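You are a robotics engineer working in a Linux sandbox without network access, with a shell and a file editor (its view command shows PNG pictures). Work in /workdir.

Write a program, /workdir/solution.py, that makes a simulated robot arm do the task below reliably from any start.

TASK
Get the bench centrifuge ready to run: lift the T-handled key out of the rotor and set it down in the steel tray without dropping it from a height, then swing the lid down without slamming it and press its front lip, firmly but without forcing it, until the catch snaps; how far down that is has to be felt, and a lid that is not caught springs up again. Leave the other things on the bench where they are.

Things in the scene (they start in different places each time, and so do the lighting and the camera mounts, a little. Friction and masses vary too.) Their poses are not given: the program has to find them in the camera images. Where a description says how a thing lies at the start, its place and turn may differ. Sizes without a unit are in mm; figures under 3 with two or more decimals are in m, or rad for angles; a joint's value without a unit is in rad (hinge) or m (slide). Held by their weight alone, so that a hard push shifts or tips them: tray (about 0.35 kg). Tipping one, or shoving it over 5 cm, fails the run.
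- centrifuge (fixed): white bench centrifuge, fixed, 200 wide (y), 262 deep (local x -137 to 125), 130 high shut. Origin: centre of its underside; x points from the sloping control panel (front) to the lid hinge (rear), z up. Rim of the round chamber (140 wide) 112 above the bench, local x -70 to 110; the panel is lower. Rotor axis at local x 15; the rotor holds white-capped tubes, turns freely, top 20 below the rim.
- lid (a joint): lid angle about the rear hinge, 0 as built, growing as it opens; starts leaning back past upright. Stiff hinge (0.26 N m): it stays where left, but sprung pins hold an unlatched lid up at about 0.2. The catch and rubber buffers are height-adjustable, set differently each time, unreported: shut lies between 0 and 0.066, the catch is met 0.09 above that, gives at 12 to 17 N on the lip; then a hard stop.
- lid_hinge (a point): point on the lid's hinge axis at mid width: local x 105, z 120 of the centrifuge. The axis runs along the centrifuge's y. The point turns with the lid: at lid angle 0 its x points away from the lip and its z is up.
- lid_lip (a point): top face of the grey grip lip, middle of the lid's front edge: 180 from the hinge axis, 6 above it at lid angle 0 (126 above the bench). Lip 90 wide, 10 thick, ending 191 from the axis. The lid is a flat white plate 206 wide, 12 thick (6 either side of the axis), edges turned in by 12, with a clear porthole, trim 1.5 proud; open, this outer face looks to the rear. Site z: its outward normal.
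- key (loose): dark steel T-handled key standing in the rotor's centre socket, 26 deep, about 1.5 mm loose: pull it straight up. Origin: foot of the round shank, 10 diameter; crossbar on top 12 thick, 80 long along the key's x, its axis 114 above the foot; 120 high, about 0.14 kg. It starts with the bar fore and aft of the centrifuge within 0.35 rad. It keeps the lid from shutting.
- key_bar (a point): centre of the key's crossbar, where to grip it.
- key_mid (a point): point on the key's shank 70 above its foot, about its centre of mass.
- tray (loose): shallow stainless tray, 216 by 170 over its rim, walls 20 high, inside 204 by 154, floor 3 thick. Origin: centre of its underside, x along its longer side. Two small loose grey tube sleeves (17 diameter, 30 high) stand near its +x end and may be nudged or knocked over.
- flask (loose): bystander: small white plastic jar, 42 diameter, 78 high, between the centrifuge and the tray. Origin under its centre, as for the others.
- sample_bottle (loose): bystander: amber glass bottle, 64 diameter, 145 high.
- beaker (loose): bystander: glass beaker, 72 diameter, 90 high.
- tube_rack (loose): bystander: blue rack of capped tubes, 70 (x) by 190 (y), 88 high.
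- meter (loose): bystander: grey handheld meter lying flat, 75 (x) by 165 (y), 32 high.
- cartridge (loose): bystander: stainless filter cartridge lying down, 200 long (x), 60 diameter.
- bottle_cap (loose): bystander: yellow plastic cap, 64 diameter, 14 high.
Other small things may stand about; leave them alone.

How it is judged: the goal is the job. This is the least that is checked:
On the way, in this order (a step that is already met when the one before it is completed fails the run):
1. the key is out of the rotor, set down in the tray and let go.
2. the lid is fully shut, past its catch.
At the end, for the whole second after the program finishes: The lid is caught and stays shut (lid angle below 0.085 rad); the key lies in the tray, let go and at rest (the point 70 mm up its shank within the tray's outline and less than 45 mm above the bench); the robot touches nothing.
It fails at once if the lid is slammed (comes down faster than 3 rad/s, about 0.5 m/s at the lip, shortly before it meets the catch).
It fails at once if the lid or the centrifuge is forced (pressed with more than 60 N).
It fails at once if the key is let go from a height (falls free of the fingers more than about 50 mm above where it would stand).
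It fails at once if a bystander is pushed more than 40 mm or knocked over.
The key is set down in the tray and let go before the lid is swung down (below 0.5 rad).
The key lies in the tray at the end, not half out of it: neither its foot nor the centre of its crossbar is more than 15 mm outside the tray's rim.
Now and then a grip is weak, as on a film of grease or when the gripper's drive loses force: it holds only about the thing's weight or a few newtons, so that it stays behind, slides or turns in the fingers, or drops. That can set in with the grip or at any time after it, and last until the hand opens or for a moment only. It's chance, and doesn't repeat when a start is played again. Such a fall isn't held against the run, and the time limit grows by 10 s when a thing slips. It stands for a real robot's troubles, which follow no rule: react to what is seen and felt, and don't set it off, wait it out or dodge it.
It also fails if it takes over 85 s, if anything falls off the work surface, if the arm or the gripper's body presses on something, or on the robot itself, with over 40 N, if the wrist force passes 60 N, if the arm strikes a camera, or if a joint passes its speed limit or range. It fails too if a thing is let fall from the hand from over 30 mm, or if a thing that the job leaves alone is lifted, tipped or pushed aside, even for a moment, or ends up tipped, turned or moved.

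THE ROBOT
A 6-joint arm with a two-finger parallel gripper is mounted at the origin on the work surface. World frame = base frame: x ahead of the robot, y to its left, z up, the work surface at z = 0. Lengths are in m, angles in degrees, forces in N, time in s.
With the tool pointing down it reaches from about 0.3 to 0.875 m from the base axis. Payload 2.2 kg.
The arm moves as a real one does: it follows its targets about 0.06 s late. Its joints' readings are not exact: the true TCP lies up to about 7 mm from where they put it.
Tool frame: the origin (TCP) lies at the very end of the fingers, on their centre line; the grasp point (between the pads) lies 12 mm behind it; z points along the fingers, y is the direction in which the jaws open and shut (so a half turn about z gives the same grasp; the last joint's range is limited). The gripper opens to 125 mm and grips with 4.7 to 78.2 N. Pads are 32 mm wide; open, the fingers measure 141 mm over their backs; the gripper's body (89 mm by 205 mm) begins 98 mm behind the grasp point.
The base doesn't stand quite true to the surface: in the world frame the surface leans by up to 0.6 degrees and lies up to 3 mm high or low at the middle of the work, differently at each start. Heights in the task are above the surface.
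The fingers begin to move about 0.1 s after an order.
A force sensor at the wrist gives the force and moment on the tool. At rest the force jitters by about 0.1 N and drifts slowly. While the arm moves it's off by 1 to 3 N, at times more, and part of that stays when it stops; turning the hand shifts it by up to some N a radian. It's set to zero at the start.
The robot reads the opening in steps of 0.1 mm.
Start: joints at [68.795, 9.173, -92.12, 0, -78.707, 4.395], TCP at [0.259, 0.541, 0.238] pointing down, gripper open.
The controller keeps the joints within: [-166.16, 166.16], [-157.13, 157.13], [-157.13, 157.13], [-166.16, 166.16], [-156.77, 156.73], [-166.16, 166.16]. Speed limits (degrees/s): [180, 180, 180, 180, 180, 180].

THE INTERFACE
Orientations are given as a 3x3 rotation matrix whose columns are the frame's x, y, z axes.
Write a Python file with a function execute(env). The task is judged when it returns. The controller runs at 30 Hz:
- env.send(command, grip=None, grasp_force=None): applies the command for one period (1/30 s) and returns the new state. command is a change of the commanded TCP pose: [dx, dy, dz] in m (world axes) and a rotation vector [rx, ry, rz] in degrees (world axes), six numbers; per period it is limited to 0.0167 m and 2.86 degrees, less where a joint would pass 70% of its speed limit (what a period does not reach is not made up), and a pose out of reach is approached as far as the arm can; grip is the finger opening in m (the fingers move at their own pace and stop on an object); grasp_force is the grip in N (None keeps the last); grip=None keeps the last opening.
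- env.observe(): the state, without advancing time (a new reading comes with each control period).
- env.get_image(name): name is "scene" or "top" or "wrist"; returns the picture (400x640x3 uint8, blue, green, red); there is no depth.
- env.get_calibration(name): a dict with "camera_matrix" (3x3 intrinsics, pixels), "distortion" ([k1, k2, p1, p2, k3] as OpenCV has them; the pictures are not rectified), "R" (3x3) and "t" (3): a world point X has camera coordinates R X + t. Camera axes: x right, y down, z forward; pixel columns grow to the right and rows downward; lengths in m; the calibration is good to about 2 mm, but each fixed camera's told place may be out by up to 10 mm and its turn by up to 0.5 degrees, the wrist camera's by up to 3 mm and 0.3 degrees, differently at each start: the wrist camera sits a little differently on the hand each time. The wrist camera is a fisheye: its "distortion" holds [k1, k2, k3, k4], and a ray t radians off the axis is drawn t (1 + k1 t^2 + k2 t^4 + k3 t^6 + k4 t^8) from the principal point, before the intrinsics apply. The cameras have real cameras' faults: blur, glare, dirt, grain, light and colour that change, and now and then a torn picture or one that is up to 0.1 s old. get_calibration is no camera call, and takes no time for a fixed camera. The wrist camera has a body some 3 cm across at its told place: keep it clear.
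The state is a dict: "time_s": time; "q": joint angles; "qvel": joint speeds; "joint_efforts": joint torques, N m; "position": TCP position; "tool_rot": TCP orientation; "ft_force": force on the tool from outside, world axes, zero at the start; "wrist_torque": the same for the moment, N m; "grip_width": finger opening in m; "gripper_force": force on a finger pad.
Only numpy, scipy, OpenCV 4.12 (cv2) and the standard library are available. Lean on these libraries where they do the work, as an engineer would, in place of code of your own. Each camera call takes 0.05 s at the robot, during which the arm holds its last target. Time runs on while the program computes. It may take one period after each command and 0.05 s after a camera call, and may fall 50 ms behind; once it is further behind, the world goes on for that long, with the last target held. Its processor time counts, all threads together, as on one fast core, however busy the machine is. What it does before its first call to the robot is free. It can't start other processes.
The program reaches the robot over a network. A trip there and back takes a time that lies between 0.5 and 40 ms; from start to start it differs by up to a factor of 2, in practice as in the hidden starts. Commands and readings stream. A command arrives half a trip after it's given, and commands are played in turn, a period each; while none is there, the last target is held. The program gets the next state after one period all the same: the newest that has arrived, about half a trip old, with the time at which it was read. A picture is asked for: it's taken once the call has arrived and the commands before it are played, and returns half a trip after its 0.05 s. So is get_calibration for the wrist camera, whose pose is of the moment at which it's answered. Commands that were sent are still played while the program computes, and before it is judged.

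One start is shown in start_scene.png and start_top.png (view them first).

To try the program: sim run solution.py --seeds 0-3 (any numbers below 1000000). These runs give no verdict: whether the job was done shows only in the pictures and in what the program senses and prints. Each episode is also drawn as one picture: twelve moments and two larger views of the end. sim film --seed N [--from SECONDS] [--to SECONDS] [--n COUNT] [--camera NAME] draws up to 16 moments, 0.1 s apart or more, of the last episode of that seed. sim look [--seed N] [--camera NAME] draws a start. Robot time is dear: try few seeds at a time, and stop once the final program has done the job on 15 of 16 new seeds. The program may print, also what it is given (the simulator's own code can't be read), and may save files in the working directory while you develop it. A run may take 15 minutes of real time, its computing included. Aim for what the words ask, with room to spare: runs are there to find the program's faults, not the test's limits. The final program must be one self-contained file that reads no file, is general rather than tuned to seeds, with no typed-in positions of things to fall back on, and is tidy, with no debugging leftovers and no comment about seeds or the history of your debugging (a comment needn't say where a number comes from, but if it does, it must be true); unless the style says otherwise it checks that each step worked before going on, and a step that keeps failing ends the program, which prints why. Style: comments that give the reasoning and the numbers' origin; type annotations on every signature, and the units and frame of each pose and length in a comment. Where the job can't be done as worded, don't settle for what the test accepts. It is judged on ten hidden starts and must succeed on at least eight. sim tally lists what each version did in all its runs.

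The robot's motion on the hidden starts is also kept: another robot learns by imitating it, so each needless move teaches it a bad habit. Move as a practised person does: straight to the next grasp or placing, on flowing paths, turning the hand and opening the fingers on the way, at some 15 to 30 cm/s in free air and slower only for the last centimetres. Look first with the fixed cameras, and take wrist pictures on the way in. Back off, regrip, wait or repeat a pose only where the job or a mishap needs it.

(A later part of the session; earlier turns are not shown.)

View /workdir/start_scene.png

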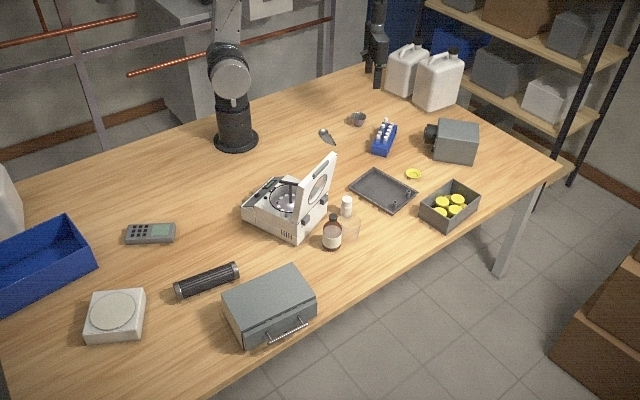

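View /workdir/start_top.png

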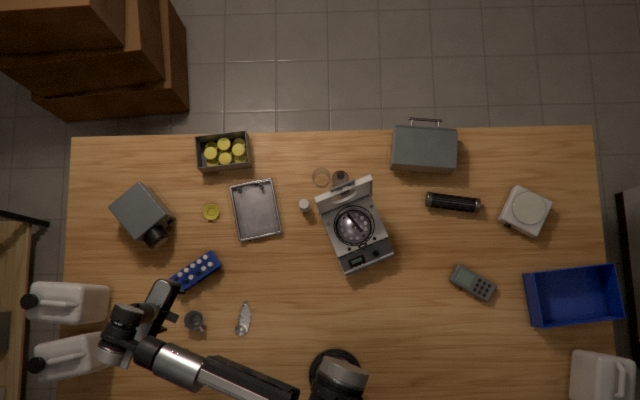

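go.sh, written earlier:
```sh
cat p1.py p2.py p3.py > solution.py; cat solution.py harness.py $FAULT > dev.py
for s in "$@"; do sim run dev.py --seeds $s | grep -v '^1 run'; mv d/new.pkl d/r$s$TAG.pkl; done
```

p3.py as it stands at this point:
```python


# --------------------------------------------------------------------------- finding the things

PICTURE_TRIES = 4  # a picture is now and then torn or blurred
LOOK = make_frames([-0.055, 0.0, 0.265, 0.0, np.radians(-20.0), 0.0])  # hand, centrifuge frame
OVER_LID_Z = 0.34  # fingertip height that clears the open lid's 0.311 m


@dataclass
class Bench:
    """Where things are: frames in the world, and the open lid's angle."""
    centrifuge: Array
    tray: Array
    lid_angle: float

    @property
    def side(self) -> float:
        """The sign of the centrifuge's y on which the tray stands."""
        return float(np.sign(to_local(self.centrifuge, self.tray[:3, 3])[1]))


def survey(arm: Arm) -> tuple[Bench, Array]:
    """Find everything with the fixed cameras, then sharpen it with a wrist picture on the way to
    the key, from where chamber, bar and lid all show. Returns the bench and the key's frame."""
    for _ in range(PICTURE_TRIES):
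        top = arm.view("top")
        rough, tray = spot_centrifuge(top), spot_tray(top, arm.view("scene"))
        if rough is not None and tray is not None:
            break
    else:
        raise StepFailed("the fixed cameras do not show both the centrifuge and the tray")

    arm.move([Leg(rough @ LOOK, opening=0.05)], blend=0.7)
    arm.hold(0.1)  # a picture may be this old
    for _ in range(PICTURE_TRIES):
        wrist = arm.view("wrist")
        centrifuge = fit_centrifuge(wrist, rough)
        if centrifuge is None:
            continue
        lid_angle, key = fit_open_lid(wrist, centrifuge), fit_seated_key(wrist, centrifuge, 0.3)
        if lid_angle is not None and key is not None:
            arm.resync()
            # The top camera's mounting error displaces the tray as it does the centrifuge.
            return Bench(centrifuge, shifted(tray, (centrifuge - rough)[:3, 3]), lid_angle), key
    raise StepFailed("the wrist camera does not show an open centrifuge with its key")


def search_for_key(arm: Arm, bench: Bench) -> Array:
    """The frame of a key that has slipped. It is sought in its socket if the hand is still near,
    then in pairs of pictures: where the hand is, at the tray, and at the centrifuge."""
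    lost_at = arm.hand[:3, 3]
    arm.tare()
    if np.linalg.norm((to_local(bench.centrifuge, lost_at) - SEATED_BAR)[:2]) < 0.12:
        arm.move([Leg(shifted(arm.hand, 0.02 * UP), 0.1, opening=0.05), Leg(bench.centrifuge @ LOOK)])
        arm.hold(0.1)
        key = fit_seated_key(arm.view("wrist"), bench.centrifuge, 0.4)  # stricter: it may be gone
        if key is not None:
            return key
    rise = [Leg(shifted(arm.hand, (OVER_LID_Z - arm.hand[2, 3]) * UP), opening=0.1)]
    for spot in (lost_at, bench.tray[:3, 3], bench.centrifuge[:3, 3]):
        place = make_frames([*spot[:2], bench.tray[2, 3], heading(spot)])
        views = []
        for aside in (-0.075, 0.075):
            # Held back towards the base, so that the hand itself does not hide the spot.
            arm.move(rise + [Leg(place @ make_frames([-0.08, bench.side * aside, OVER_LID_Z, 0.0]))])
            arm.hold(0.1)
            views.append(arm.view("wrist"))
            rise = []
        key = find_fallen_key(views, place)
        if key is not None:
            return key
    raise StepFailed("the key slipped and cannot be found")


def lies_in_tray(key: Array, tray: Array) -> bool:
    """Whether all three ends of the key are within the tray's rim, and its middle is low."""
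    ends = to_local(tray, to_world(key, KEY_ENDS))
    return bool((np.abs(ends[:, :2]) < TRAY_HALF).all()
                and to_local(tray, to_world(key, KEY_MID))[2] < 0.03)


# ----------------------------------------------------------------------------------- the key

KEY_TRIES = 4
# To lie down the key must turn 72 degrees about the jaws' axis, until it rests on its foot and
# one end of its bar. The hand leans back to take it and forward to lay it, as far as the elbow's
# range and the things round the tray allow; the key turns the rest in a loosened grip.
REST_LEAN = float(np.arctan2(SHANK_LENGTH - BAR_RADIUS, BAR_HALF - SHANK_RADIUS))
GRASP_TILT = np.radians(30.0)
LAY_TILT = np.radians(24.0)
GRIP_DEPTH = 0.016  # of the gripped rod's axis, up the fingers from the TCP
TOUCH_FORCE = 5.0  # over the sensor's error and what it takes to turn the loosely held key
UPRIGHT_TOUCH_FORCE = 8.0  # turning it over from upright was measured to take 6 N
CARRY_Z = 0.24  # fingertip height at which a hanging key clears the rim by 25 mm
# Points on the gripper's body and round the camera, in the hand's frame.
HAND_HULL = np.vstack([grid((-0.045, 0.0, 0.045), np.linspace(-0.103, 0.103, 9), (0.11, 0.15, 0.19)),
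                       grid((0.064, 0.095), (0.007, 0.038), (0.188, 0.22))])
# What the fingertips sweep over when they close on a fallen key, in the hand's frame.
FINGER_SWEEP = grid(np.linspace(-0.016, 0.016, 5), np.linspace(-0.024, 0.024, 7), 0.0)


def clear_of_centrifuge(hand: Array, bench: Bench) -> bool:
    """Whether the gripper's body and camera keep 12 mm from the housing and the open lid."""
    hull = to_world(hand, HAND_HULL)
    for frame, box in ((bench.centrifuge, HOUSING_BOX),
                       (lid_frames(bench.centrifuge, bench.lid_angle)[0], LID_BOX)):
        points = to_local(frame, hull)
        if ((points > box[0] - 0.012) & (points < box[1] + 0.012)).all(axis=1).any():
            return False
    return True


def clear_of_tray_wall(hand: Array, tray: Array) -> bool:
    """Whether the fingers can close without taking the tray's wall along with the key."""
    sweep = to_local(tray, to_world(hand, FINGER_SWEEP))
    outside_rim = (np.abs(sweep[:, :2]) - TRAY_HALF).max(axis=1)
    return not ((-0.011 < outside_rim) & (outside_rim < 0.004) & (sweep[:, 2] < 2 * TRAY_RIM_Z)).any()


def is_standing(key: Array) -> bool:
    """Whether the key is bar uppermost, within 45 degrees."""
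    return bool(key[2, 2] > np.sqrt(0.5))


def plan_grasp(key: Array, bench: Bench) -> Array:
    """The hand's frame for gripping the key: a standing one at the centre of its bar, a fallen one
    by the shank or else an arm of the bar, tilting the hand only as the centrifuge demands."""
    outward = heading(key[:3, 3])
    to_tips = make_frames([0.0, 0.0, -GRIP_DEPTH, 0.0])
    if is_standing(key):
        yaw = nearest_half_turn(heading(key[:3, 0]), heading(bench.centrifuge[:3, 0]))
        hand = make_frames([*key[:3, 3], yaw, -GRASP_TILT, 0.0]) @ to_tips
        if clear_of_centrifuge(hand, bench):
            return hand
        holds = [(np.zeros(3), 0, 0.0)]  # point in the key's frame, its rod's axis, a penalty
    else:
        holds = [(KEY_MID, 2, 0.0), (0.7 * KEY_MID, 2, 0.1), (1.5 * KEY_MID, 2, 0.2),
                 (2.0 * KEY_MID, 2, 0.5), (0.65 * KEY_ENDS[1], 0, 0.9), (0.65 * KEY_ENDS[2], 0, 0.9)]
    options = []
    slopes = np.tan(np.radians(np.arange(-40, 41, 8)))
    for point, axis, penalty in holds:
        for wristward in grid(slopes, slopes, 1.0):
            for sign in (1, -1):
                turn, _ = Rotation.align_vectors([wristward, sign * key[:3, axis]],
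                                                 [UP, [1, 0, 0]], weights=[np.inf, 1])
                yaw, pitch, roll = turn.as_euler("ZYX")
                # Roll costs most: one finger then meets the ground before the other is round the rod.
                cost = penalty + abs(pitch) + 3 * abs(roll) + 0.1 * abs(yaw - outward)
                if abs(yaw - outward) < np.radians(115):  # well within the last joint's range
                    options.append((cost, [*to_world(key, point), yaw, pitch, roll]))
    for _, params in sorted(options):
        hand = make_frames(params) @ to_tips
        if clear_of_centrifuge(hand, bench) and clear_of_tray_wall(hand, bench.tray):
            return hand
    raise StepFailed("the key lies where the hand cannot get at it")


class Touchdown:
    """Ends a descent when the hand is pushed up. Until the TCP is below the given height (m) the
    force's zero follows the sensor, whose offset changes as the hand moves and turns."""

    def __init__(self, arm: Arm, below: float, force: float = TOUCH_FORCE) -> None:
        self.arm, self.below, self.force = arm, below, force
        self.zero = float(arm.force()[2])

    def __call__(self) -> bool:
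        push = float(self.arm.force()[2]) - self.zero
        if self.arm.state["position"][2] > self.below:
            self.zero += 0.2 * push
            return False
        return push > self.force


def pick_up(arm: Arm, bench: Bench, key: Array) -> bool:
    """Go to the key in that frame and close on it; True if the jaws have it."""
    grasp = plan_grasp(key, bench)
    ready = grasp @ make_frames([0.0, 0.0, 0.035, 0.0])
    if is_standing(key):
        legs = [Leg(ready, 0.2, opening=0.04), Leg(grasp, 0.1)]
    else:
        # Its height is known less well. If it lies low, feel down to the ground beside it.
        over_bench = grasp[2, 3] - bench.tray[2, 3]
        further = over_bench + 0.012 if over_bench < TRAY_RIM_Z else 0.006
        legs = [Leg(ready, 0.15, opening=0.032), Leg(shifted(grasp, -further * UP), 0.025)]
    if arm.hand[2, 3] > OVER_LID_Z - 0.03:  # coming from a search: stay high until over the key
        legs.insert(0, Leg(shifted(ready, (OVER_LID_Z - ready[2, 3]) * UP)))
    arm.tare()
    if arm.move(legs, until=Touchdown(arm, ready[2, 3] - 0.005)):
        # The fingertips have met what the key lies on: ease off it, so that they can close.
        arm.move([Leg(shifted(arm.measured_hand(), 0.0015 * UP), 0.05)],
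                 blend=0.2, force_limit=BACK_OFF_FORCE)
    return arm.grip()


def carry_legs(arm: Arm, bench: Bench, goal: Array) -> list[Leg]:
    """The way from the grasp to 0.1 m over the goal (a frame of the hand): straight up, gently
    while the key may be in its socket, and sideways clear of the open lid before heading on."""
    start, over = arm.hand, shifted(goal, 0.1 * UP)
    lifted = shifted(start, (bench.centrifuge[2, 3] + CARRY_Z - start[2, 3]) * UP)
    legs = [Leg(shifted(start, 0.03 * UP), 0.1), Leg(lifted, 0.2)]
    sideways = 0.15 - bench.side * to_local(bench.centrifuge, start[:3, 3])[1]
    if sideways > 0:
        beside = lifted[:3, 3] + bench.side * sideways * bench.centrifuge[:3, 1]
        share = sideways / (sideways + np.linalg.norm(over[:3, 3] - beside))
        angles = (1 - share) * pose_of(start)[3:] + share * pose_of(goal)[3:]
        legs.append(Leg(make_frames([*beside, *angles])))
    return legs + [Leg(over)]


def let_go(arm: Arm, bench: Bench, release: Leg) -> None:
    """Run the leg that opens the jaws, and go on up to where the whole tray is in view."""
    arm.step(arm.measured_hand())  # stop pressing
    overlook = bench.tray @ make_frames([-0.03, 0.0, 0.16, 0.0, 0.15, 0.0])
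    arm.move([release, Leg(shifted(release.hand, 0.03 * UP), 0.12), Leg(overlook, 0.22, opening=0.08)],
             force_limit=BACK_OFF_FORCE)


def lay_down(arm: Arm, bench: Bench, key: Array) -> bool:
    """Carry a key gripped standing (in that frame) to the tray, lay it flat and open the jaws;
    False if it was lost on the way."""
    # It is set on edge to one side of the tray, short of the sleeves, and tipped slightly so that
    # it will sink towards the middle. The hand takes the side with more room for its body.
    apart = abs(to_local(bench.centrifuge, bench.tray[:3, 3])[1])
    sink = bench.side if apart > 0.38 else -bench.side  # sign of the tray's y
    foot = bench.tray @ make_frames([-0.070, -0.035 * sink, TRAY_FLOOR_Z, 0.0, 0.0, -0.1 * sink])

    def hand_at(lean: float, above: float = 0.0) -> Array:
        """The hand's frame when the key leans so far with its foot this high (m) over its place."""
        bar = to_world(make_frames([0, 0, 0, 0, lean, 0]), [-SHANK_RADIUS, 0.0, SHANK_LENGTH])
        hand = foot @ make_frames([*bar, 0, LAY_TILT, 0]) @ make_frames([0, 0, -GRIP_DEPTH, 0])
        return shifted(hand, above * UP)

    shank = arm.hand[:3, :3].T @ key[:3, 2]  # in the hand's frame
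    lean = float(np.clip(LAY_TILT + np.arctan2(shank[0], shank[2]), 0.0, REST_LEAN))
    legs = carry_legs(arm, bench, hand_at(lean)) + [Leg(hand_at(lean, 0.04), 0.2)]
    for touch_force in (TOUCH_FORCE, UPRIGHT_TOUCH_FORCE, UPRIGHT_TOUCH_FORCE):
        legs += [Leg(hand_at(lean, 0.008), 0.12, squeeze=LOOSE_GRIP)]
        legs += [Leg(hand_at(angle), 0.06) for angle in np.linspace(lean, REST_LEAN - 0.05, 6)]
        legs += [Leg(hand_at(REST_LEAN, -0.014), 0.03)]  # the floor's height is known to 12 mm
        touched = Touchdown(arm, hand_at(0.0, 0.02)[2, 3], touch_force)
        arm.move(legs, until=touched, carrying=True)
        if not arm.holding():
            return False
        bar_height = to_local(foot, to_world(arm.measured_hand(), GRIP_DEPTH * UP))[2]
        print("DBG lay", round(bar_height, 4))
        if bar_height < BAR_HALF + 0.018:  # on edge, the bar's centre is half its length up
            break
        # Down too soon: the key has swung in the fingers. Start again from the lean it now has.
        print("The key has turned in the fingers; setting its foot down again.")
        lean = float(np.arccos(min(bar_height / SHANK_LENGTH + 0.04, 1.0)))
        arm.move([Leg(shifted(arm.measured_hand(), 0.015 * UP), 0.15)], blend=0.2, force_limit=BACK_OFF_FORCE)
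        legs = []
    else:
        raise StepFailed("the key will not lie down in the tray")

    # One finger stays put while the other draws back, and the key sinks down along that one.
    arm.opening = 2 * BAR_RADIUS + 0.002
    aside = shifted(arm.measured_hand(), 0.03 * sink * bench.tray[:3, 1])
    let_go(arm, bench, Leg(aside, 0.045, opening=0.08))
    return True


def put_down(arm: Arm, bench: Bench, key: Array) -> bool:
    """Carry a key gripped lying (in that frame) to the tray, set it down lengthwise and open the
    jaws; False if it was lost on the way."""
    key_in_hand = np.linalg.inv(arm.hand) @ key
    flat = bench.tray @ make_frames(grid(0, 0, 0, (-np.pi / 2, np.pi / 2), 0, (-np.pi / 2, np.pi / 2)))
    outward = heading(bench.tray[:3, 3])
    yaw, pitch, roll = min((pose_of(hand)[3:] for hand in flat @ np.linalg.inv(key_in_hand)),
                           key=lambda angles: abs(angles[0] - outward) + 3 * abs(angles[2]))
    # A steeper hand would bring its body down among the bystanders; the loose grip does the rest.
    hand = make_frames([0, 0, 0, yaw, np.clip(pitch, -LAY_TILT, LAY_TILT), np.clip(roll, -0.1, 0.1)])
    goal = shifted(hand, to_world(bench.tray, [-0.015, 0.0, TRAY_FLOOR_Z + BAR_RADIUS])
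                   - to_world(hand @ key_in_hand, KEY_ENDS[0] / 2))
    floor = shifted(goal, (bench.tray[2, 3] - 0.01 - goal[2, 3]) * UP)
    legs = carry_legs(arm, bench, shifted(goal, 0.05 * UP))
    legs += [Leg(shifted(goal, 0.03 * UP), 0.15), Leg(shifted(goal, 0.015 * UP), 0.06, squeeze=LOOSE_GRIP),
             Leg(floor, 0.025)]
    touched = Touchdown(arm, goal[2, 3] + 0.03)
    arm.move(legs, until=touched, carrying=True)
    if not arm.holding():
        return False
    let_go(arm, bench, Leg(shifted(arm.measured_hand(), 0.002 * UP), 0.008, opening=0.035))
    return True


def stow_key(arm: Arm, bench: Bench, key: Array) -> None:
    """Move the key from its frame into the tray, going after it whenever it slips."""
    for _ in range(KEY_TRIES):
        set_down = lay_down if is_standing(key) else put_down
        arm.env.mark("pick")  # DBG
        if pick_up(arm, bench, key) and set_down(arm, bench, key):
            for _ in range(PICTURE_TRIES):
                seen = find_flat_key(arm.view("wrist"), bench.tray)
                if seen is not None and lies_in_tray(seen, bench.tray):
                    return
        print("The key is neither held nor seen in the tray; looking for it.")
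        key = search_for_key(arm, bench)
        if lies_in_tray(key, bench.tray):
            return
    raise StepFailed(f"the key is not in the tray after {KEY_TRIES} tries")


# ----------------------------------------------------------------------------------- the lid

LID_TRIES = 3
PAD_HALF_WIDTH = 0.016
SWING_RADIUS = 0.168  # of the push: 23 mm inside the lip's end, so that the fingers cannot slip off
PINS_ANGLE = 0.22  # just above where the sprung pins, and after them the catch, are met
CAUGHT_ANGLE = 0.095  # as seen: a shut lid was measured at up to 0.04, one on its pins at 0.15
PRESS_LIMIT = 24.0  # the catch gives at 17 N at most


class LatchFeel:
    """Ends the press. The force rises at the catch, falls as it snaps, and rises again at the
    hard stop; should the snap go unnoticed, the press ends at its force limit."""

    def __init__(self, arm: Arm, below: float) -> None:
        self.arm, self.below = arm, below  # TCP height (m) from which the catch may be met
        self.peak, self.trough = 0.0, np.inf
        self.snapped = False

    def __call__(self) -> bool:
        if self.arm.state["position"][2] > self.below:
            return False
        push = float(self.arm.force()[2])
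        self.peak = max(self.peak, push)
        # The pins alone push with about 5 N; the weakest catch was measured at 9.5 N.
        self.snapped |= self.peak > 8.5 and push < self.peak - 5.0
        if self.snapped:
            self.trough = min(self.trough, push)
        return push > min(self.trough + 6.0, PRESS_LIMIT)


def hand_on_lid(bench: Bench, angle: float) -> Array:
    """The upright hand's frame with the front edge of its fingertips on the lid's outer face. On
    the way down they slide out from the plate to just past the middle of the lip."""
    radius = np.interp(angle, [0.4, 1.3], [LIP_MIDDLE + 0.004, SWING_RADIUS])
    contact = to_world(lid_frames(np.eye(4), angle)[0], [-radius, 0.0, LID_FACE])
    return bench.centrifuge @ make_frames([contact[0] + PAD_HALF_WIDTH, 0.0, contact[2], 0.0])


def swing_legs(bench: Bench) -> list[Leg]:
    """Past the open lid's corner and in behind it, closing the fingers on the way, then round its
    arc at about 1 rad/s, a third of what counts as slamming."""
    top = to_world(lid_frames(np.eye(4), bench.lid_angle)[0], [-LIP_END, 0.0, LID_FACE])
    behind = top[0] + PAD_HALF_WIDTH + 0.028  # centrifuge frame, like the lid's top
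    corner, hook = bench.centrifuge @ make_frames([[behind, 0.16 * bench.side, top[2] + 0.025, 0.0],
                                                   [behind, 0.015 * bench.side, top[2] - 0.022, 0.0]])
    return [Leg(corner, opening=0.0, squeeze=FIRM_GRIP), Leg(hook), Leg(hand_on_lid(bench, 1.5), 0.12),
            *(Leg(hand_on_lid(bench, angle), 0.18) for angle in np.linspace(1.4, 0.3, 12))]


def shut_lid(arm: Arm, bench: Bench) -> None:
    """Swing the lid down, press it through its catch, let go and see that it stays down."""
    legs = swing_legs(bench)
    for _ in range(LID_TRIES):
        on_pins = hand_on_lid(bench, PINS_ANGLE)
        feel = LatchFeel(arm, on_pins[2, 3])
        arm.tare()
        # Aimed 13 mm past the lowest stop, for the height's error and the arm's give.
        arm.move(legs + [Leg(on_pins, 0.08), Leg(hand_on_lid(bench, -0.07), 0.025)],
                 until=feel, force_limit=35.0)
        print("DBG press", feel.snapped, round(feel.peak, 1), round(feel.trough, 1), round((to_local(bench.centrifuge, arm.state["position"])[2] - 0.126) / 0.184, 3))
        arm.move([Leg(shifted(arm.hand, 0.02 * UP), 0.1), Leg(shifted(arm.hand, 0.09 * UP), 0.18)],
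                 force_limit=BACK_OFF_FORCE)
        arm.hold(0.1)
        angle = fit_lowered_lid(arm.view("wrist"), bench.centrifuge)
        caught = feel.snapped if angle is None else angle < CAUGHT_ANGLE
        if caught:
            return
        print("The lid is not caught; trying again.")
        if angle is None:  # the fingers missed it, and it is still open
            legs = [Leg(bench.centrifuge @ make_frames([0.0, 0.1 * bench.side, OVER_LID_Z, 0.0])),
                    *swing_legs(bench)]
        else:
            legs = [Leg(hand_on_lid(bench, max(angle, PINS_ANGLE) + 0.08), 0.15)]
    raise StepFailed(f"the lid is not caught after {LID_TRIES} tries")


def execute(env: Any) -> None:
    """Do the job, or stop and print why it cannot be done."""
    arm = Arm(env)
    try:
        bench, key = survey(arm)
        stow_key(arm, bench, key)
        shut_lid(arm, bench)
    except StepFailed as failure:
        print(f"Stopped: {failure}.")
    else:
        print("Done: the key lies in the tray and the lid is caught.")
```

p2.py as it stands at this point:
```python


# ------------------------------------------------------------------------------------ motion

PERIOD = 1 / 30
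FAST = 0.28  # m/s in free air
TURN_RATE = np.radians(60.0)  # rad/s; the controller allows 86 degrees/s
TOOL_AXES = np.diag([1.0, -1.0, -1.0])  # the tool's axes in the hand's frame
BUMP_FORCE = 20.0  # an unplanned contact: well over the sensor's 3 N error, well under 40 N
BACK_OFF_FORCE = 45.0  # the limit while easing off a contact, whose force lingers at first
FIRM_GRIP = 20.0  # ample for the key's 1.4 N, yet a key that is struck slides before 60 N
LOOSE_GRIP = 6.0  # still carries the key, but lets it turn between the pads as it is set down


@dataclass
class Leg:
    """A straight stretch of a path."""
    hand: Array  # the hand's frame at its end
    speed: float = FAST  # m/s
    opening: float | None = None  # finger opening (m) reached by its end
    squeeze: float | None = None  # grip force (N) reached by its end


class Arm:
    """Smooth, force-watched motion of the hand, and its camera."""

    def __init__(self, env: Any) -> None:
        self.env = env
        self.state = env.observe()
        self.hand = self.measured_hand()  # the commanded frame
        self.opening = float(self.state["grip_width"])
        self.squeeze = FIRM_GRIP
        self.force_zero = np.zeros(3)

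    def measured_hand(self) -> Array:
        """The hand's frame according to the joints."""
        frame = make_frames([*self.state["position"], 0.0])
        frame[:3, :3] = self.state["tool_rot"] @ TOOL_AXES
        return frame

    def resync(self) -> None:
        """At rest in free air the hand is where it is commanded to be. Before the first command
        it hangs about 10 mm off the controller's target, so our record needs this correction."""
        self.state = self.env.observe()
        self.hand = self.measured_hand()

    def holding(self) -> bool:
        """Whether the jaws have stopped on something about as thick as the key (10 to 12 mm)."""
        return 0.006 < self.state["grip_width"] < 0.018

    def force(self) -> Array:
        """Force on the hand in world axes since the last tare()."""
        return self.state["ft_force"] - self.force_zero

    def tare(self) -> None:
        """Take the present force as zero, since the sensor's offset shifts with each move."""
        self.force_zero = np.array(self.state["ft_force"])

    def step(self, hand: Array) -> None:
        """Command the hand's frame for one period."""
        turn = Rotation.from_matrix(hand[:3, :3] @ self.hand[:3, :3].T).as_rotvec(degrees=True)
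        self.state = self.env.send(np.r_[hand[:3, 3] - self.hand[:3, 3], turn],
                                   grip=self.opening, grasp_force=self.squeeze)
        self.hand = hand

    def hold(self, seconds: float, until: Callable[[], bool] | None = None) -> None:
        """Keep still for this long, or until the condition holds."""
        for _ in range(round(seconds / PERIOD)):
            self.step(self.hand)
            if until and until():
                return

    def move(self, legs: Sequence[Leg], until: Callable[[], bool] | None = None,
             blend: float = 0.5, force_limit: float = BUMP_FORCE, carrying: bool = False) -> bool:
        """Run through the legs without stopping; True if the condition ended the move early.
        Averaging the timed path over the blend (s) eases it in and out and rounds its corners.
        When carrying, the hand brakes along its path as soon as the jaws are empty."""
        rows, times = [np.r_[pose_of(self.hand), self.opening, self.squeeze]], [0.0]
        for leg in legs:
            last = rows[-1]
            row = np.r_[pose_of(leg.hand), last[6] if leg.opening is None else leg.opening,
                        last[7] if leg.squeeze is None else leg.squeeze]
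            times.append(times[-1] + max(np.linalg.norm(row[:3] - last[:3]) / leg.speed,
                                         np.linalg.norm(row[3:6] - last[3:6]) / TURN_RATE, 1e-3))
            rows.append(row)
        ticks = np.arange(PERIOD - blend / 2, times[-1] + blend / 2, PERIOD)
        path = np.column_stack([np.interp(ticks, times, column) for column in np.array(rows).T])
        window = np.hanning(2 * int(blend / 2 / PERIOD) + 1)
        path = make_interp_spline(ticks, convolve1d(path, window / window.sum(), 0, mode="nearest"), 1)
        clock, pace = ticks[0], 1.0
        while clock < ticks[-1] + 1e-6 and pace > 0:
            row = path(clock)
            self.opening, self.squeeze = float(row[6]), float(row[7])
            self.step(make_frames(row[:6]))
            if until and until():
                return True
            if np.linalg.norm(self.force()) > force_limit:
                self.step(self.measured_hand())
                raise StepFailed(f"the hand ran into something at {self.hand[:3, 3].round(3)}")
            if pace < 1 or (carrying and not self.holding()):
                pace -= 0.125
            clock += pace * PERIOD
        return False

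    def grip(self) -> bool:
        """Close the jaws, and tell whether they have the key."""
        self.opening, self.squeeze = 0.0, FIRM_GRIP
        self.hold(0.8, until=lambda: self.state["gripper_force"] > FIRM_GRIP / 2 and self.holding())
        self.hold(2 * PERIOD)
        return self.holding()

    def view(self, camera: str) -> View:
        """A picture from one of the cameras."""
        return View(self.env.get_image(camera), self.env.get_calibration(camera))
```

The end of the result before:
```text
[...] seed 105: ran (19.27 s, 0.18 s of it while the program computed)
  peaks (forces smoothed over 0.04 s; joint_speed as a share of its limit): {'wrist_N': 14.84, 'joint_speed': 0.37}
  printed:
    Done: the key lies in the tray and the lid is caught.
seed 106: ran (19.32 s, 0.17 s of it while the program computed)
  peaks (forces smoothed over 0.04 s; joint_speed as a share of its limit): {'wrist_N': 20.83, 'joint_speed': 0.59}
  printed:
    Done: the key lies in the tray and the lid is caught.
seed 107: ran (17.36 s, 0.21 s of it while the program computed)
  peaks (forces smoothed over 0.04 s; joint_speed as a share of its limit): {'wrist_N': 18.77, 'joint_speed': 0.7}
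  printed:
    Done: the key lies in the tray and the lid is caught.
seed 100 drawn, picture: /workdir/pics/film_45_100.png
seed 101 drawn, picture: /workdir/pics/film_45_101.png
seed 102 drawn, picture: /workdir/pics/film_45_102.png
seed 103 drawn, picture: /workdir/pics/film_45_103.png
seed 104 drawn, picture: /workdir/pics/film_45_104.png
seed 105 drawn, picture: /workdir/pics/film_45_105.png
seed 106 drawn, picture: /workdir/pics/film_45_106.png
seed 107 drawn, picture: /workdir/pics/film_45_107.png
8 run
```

```bash
cd /workdir; unset FAULT; bash go.sh 107 | head -12; python3 - <<'E'
import pickle,numpy as np,cv2
for s in (107,0,8,6,10,'10e','13d'):
    L=pickle.load(open(f'd/r{s}.pkl','rb'))['log'];v=np.abs([l[0]['qvel'] for l in L]);t=np.array([l[0]['time_s'] for l in L]);o=[]
    for a,b in((0,3),(3,8),(8,18)):
        m=np.where((t>a)&(t<b))[0];i=m[v[m].max(1).argmax()];w=L[i][0]['position']-.393*L[i][0]['tool_rot'][:,2]
        o.append(f"t{t[i]:.1f} j{v[i].argmax()+1} {v[i].max():.0f} r{np.hypot(*w[:2]):.2f}")
    print(s,o,np.abs([l[0]['q'] for l in L]).max(0).round())
E
cat > ends.py <<'E'
import cv2,numpy as np,sys
I=[cv2.resize(cv2.imread(f)[675:],None,fx=.8,fy=.8) for f in sys.argv[1:]]
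cv2.imwrite('pics/w.png',np.vstack([np.hstack(I[i:i+2]) for i in range(0,len(I),2)]))
E
python3 ends.py pics/film_45_*
```

View /workdir/pics/w.png

```text
seed 107: ran (17.37 s, 0.18 s of it while the program computed)
  peaks (forces smoothed over 0.04 s; joint_speed as a share of its limit): {'wrist_N': 23.52, 'joint_speed': 0.7}
  printed:
    DBG spot 0.57
    DBG tray 0.8 second 0.29
    DBG fit [-0.0109  0.0198 -0.002  -0.0234] 0.82
    DBG lid 1.75 0.74 0.27
    DBG bar [ 0.015  0.001  0.18  -0.325] 0.99
    DBG lay 0.0409
    DBG key [(0.96, [0.591, -0.103, 0.007]), (0.47, [0.454, -0.07, 0.007]), (0.48, [0.485, -0.179, 0.007])] [0. 1. 0.]
    DBG press True 17.0 3.6 0.047
    DBG shut 0.04 0.58 0.24
107 ['t1.0 j2 41 r0.52', 't5.5 j6 125 r0.34', 't10.8 j6 54 r0.58'] [ 69.  42. 136.  34.  91.  95.]
0 ['t1.0 j2 37 r0.53', 't5.3 j6 96 r0.37', 't11.2 j6 68 r0.60'] [ 69.  51. 135.  40.  96. 115.]
8 ['t1.0 j2 35 r0.54', 't5.4 j6 107 r0.39', 't9.2 j2 74 r0.60'] [ 69.  32. 132.  34.  91.  78.]
6 ['t1.0 j2 43 r0.52', 't5.4 j6 102 r0.33', 't9.2 j2 69 r0.66'] [ 69.  43. 138.  33.  92.  89.]
10 ['t1.8 j6 41 r0.40', 't5.2 j6 97 r0.38', 't9.2 j2 69 r0.69'] [ 69.  42. 134.  29.  94.  60.]
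10e ['t1.8 j6 41 r0.40', 't5.2 j6 97 r0.38', 't17.4 j6 113 r0.43'] [ 69.  23. 134.  36.  91. 103.]
13d ['t2.5 j1 45 r0.29', 't4.7 j6 70 r0.38', 't18.0 j6 80 r0.57'] [ 69.  39. 131.  17.  94.  64.]
```

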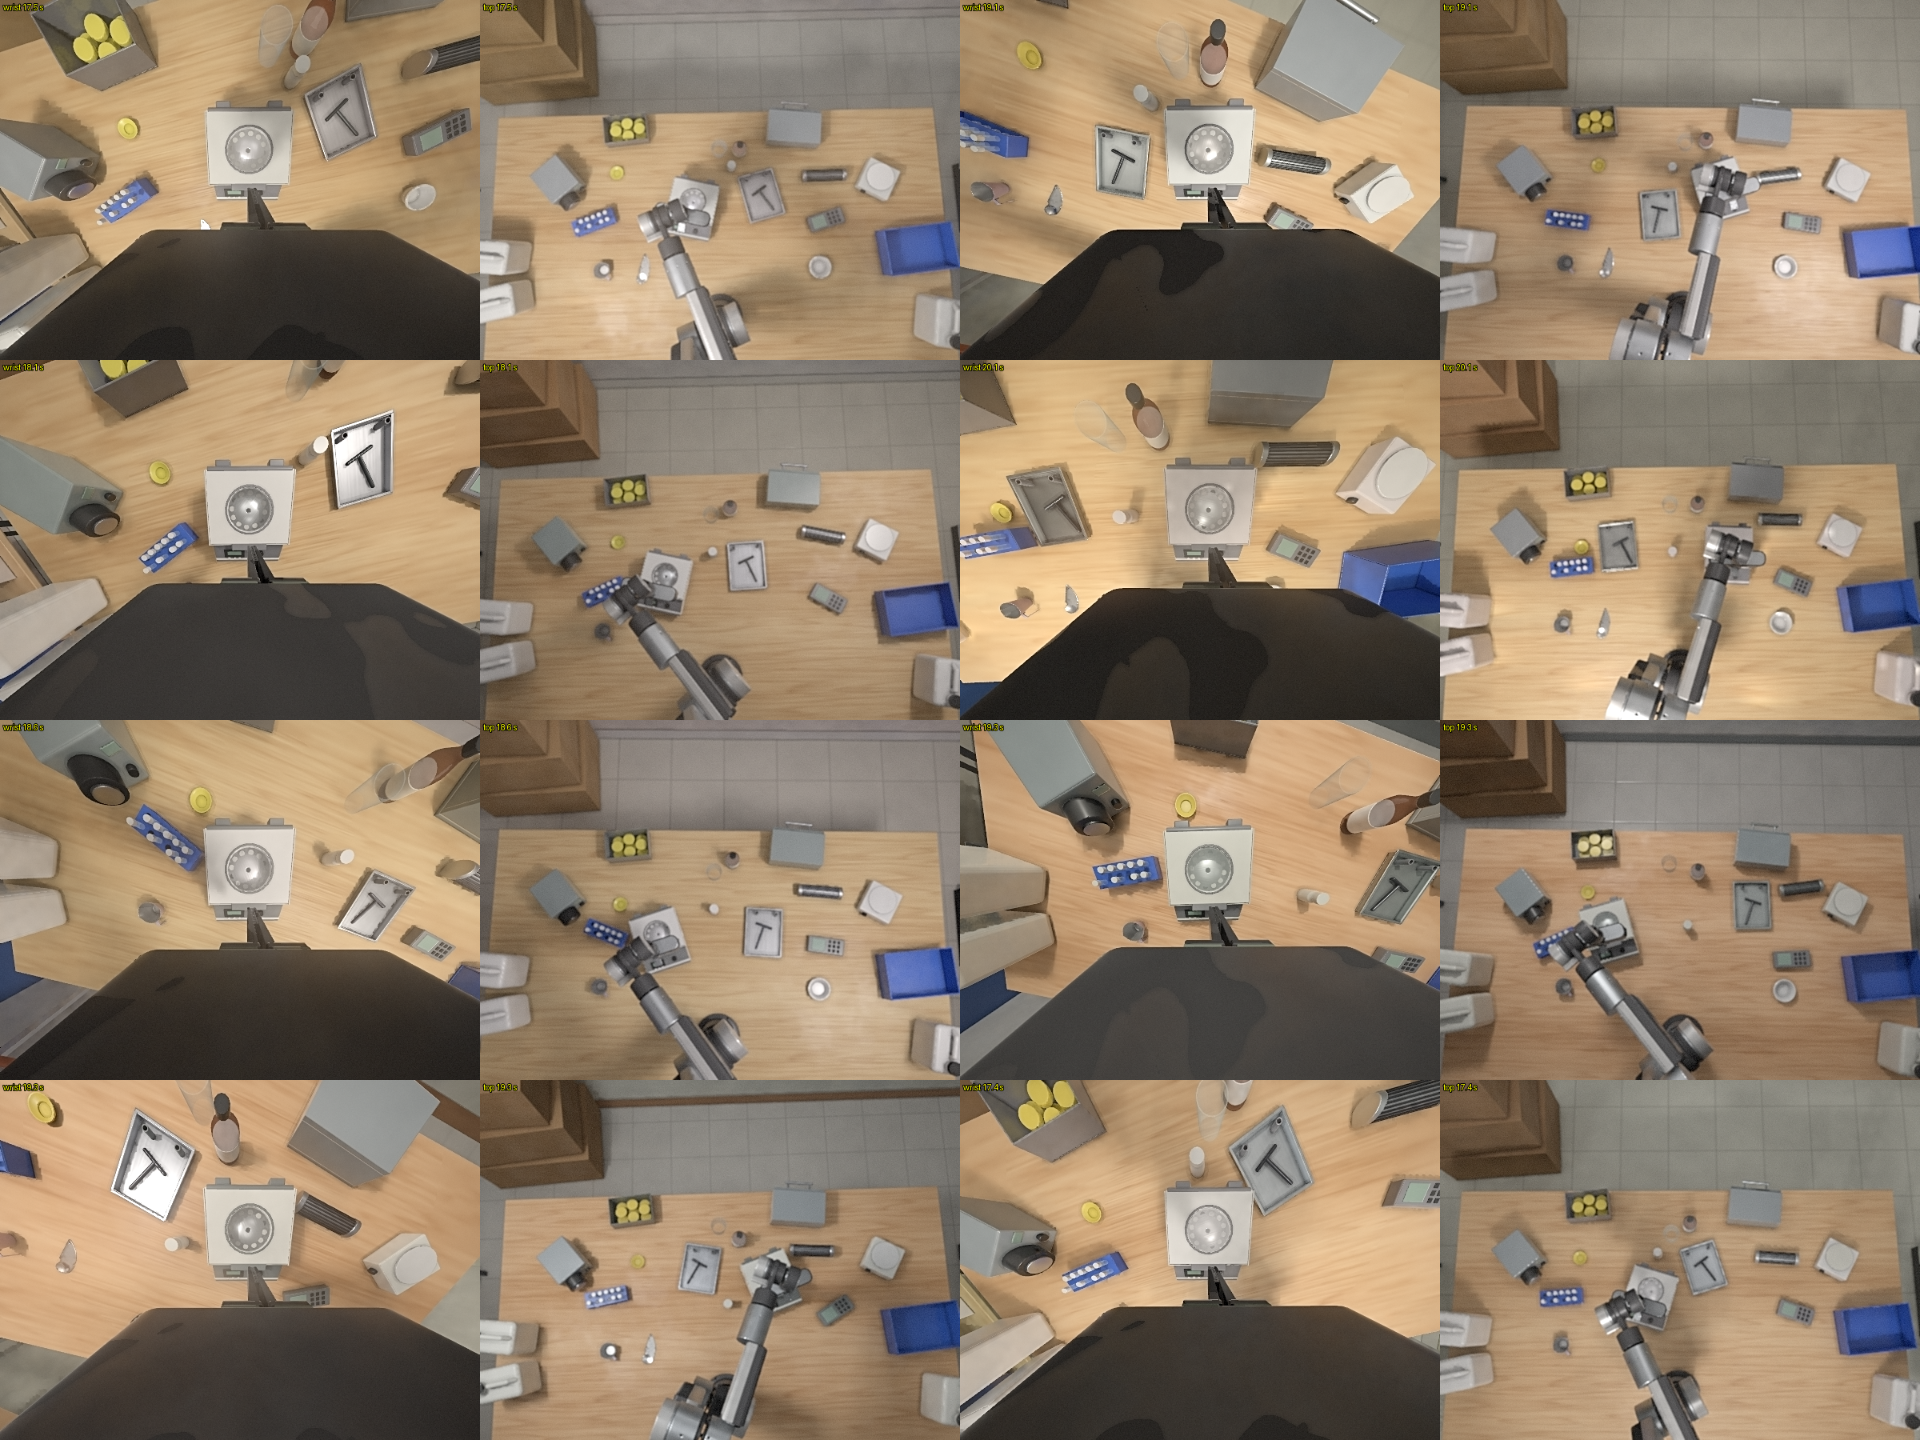

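```bash
cd /workdir; python3 - <<'E'
def rep(a,b):
    global s
    assert a in s,a
    s=s.replace(a,b)
s=open('p3.py').read()
rep("np.radians(24.0)","np.radians(16.0)")
rep('''    # it will sink towards the middle. The hand takes the side with more room for its body.
    apart = abs(to_local(bench.centrifuge, bench.tray[:3, 3])[1])
    sink = bench.side if apart > 0.38 else -bench.side  # sign of the tray's y
''','''    # it will sink towards the middle. The far side keeps the gripper's body away from the lid.
    sink = -bench.side  # sign of the tray's y
''');rep("-0.035 * sink","-0.032 * sink")
open('p3.py','w').write(s)
s=open('p2.py').read()
rep('''            times.append(times[-1] + max(np.linalg.norm(row[:3] - last[:3]) / leg.speed,
                                         np.linalg.norm(row[3:6] - last[3:6]) / TURN_RATE, 1e-3))
''','''            times.append(times[-1] + leg.duration(last[:6]))
''')
rep('''reached by its end


class Arm''','''reached by its end

    def duration(self, start: Array) -> float:
        """Seconds it takes from the start, [x, y, z, yaw, pitch, roll], within all speed limits."""
        poses = np.linspace(start, pose_of(self.hand), 9)
        wrists = to_world(make_frames(poses), WRIST_HEIGHT * UP)
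        # The last joint turns by about the hand's yaw less the arm's bearing.
        spin = 8 * np.abs(np.diff(poses[:, 3] - np.arctan2(wrists[:, 1], wrists[:, 0]))).max()
        change = poses[-1] - start
        return float(max(np.linalg.norm(change[:3]) / self.speed,
                         np.linalg.norm(change[3:]) / TURN_RATE, spin / SPIN_RATE, 1e-3))


class Arm''')
rep("TOOL_AXES =","SPIN_RATE = np.radians(80.0)  # rad/s of the last joint; motion past 126 degrees/s would be lost\nWRIST_HEIGHT = 0.393  # of the wrist joint on the hand's z, fitted to joint and TCP readings\nTOOL_AXES =")
open('p2.py','w').write(s)
E
cat > mock.py <<'E'
import numpy as np,sys
exec(''.join(l for f in('p1.py','p2.py','p3.py') for l in open(f) if 'DBG' not in l))
rng=np.random.default_rng(0)
H=np.vstack([grid(np.linspace(-.045,.045,5),np.linspace(-.103,.103,11),(.11,.13,.16,.19)),HAND_HULL[-8:],grid((-.016,.016),(-.022,.022),np.linspace(0,.11,6)),grid((-.05,0,.05),(-.05,0,.05),np.linspace(.2,.4,6))])
class Env:
    def __init__(s,h):s.h=h.copy();s.L=[]
    def observe(s):return dict(position=s.h[:3,3].copy(),tool_rot=s.h[:3,:3]@TOOL_AXES,grip_width=.011,ft_force=np.zeros(3),gripper_force=20)
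    def send(s,c,**k):
        s.h[:3,3]+=c[:3];s.h[:3,:3]=Rotation.from_rotvec(c[3:],degrees=True).as_matrix()@s.h[:3,:3];s.L.append(s.h.copy());return s.observe()
def dist(P,f,b):
    p=to_local(f,P);d=np.maximum(b[0]-p,p-b[1]);return (np.linalg.norm(np.maximum(d,0),axis=-1)+np.minimum(d.max(-1),0)).min()
out=[]
while len(out)<300:
    sg=rng.choice([-1,1]);c=make_frames([rng.uniform(.4,.56),sg*rng.uniform(.08,.25),0,rng.uniform(-.47,.47)]);t=make_frames([rng.uniform(.42,.66),-sg*rng.uniform(.06,.25),0,rng.uniform(-.35,.35)])
    if dist(to_world(t,grid(np.linspace(-.108,.108,15),np.linspace(-.085,.085,15),.01)),c,HOUSING_BOX)<.03:continue
    b=Bench(c,t,rng.uniform(1.62,1.85));key=c@make_frames([*SEATED_BAR,rng.uniform(-.35,.35)]);e=Env(c@LOOK);a=Arm(e);lid=lid_frames(c,b.lid_angle)[0];r=[]
    def rec(P=H):
        W=to_world(np.array(e.L),P);r.append(min(dist(W,lid,LID_BOX),dist(W,c,HOUSING_BOX) if P is H else 1))
    pick_up(a,b,key);rec();e.L=[];K=to_local(a.hand,to_world(key,np.vstack([KEY_ENDS,KEY_MID])));lay_down(a,b,key);rec();rec(K);e.L=[];a.move(swing_legs(b)[:-13] if swing_legs.__code__.co_argcount==1 else swing_legs(a,b)[:-13]);rec()
    out.append([*r,*to_local(c,t[:3,3])[:2],b.lid_angle])
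out=np.array(out);np.set_printoptions(suppress=True,precision=3)
for k,n in enumerate(['pick','lay','key','tolid']):print(n,(out[:,k]<.015).mean());print(out[np.argsort(out[:,k])[:5]])
E
python3 mock.py
```

```text
pick 0.0
[[ 0.046  0.046  0.048  0.028 -0.09   0.374  1.834]
 [ 0.046  0.046  0.044  0.028 -0.083 -0.353  1.755]
 [ 0.046  0.046  0.043  0.028 -0.112 -0.375  1.765]
 [ 0.046  0.046  0.038  0.028  0.02  -0.383  1.658]
 [ 0.046  0.046  0.045  0.028  0.125 -0.32   1.798]]
lay 0.24
[[ 0.046 -0.011  0.045  0.009  0.191  0.215  1.81 ]
 [ 0.046 -0.01   0.042  0.005  0.228 -0.189  1.742]
 [ 0.046 -0.01   0.038  0.02   0.196 -0.22   1.66 ]
 [ 0.046 -0.008  0.049  0.003  0.131  0.222  1.848]
 [ 0.046 -0.008  0.042  0.028  0.269 -0.179  1.729]]
key 0.0
[[ 0.046  0.014  0.035  0.028  0.019  0.288  1.627]
 [ 0.046  0.022  0.035  0.028  0.096  0.3    1.627]
 [ 0.046  0.037  0.035  0.028  0.068  0.387  1.629]
 [ 0.046  0.002  0.035  0.009  0.019  0.231  1.621]
 [ 0.046 -0.005  0.036  0.028  0.265  0.212  1.633]]
tolid 0.03
[[ 0.046 -0.005  0.045  0.002  0.102  0.226  1.783]
 [ 0.046 -0.004  0.038  0.003  0.06   0.227  1.649]
 [ 0.046 -0.008  0.049  0.003  0.131  0.222  1.848]
 [ 0.046 -0.01   0.042  0.005  0.228 -0.189  1.742]
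 [ 0.046  0.001  0.039  0.008  0.051  0.239  1.688]]
```

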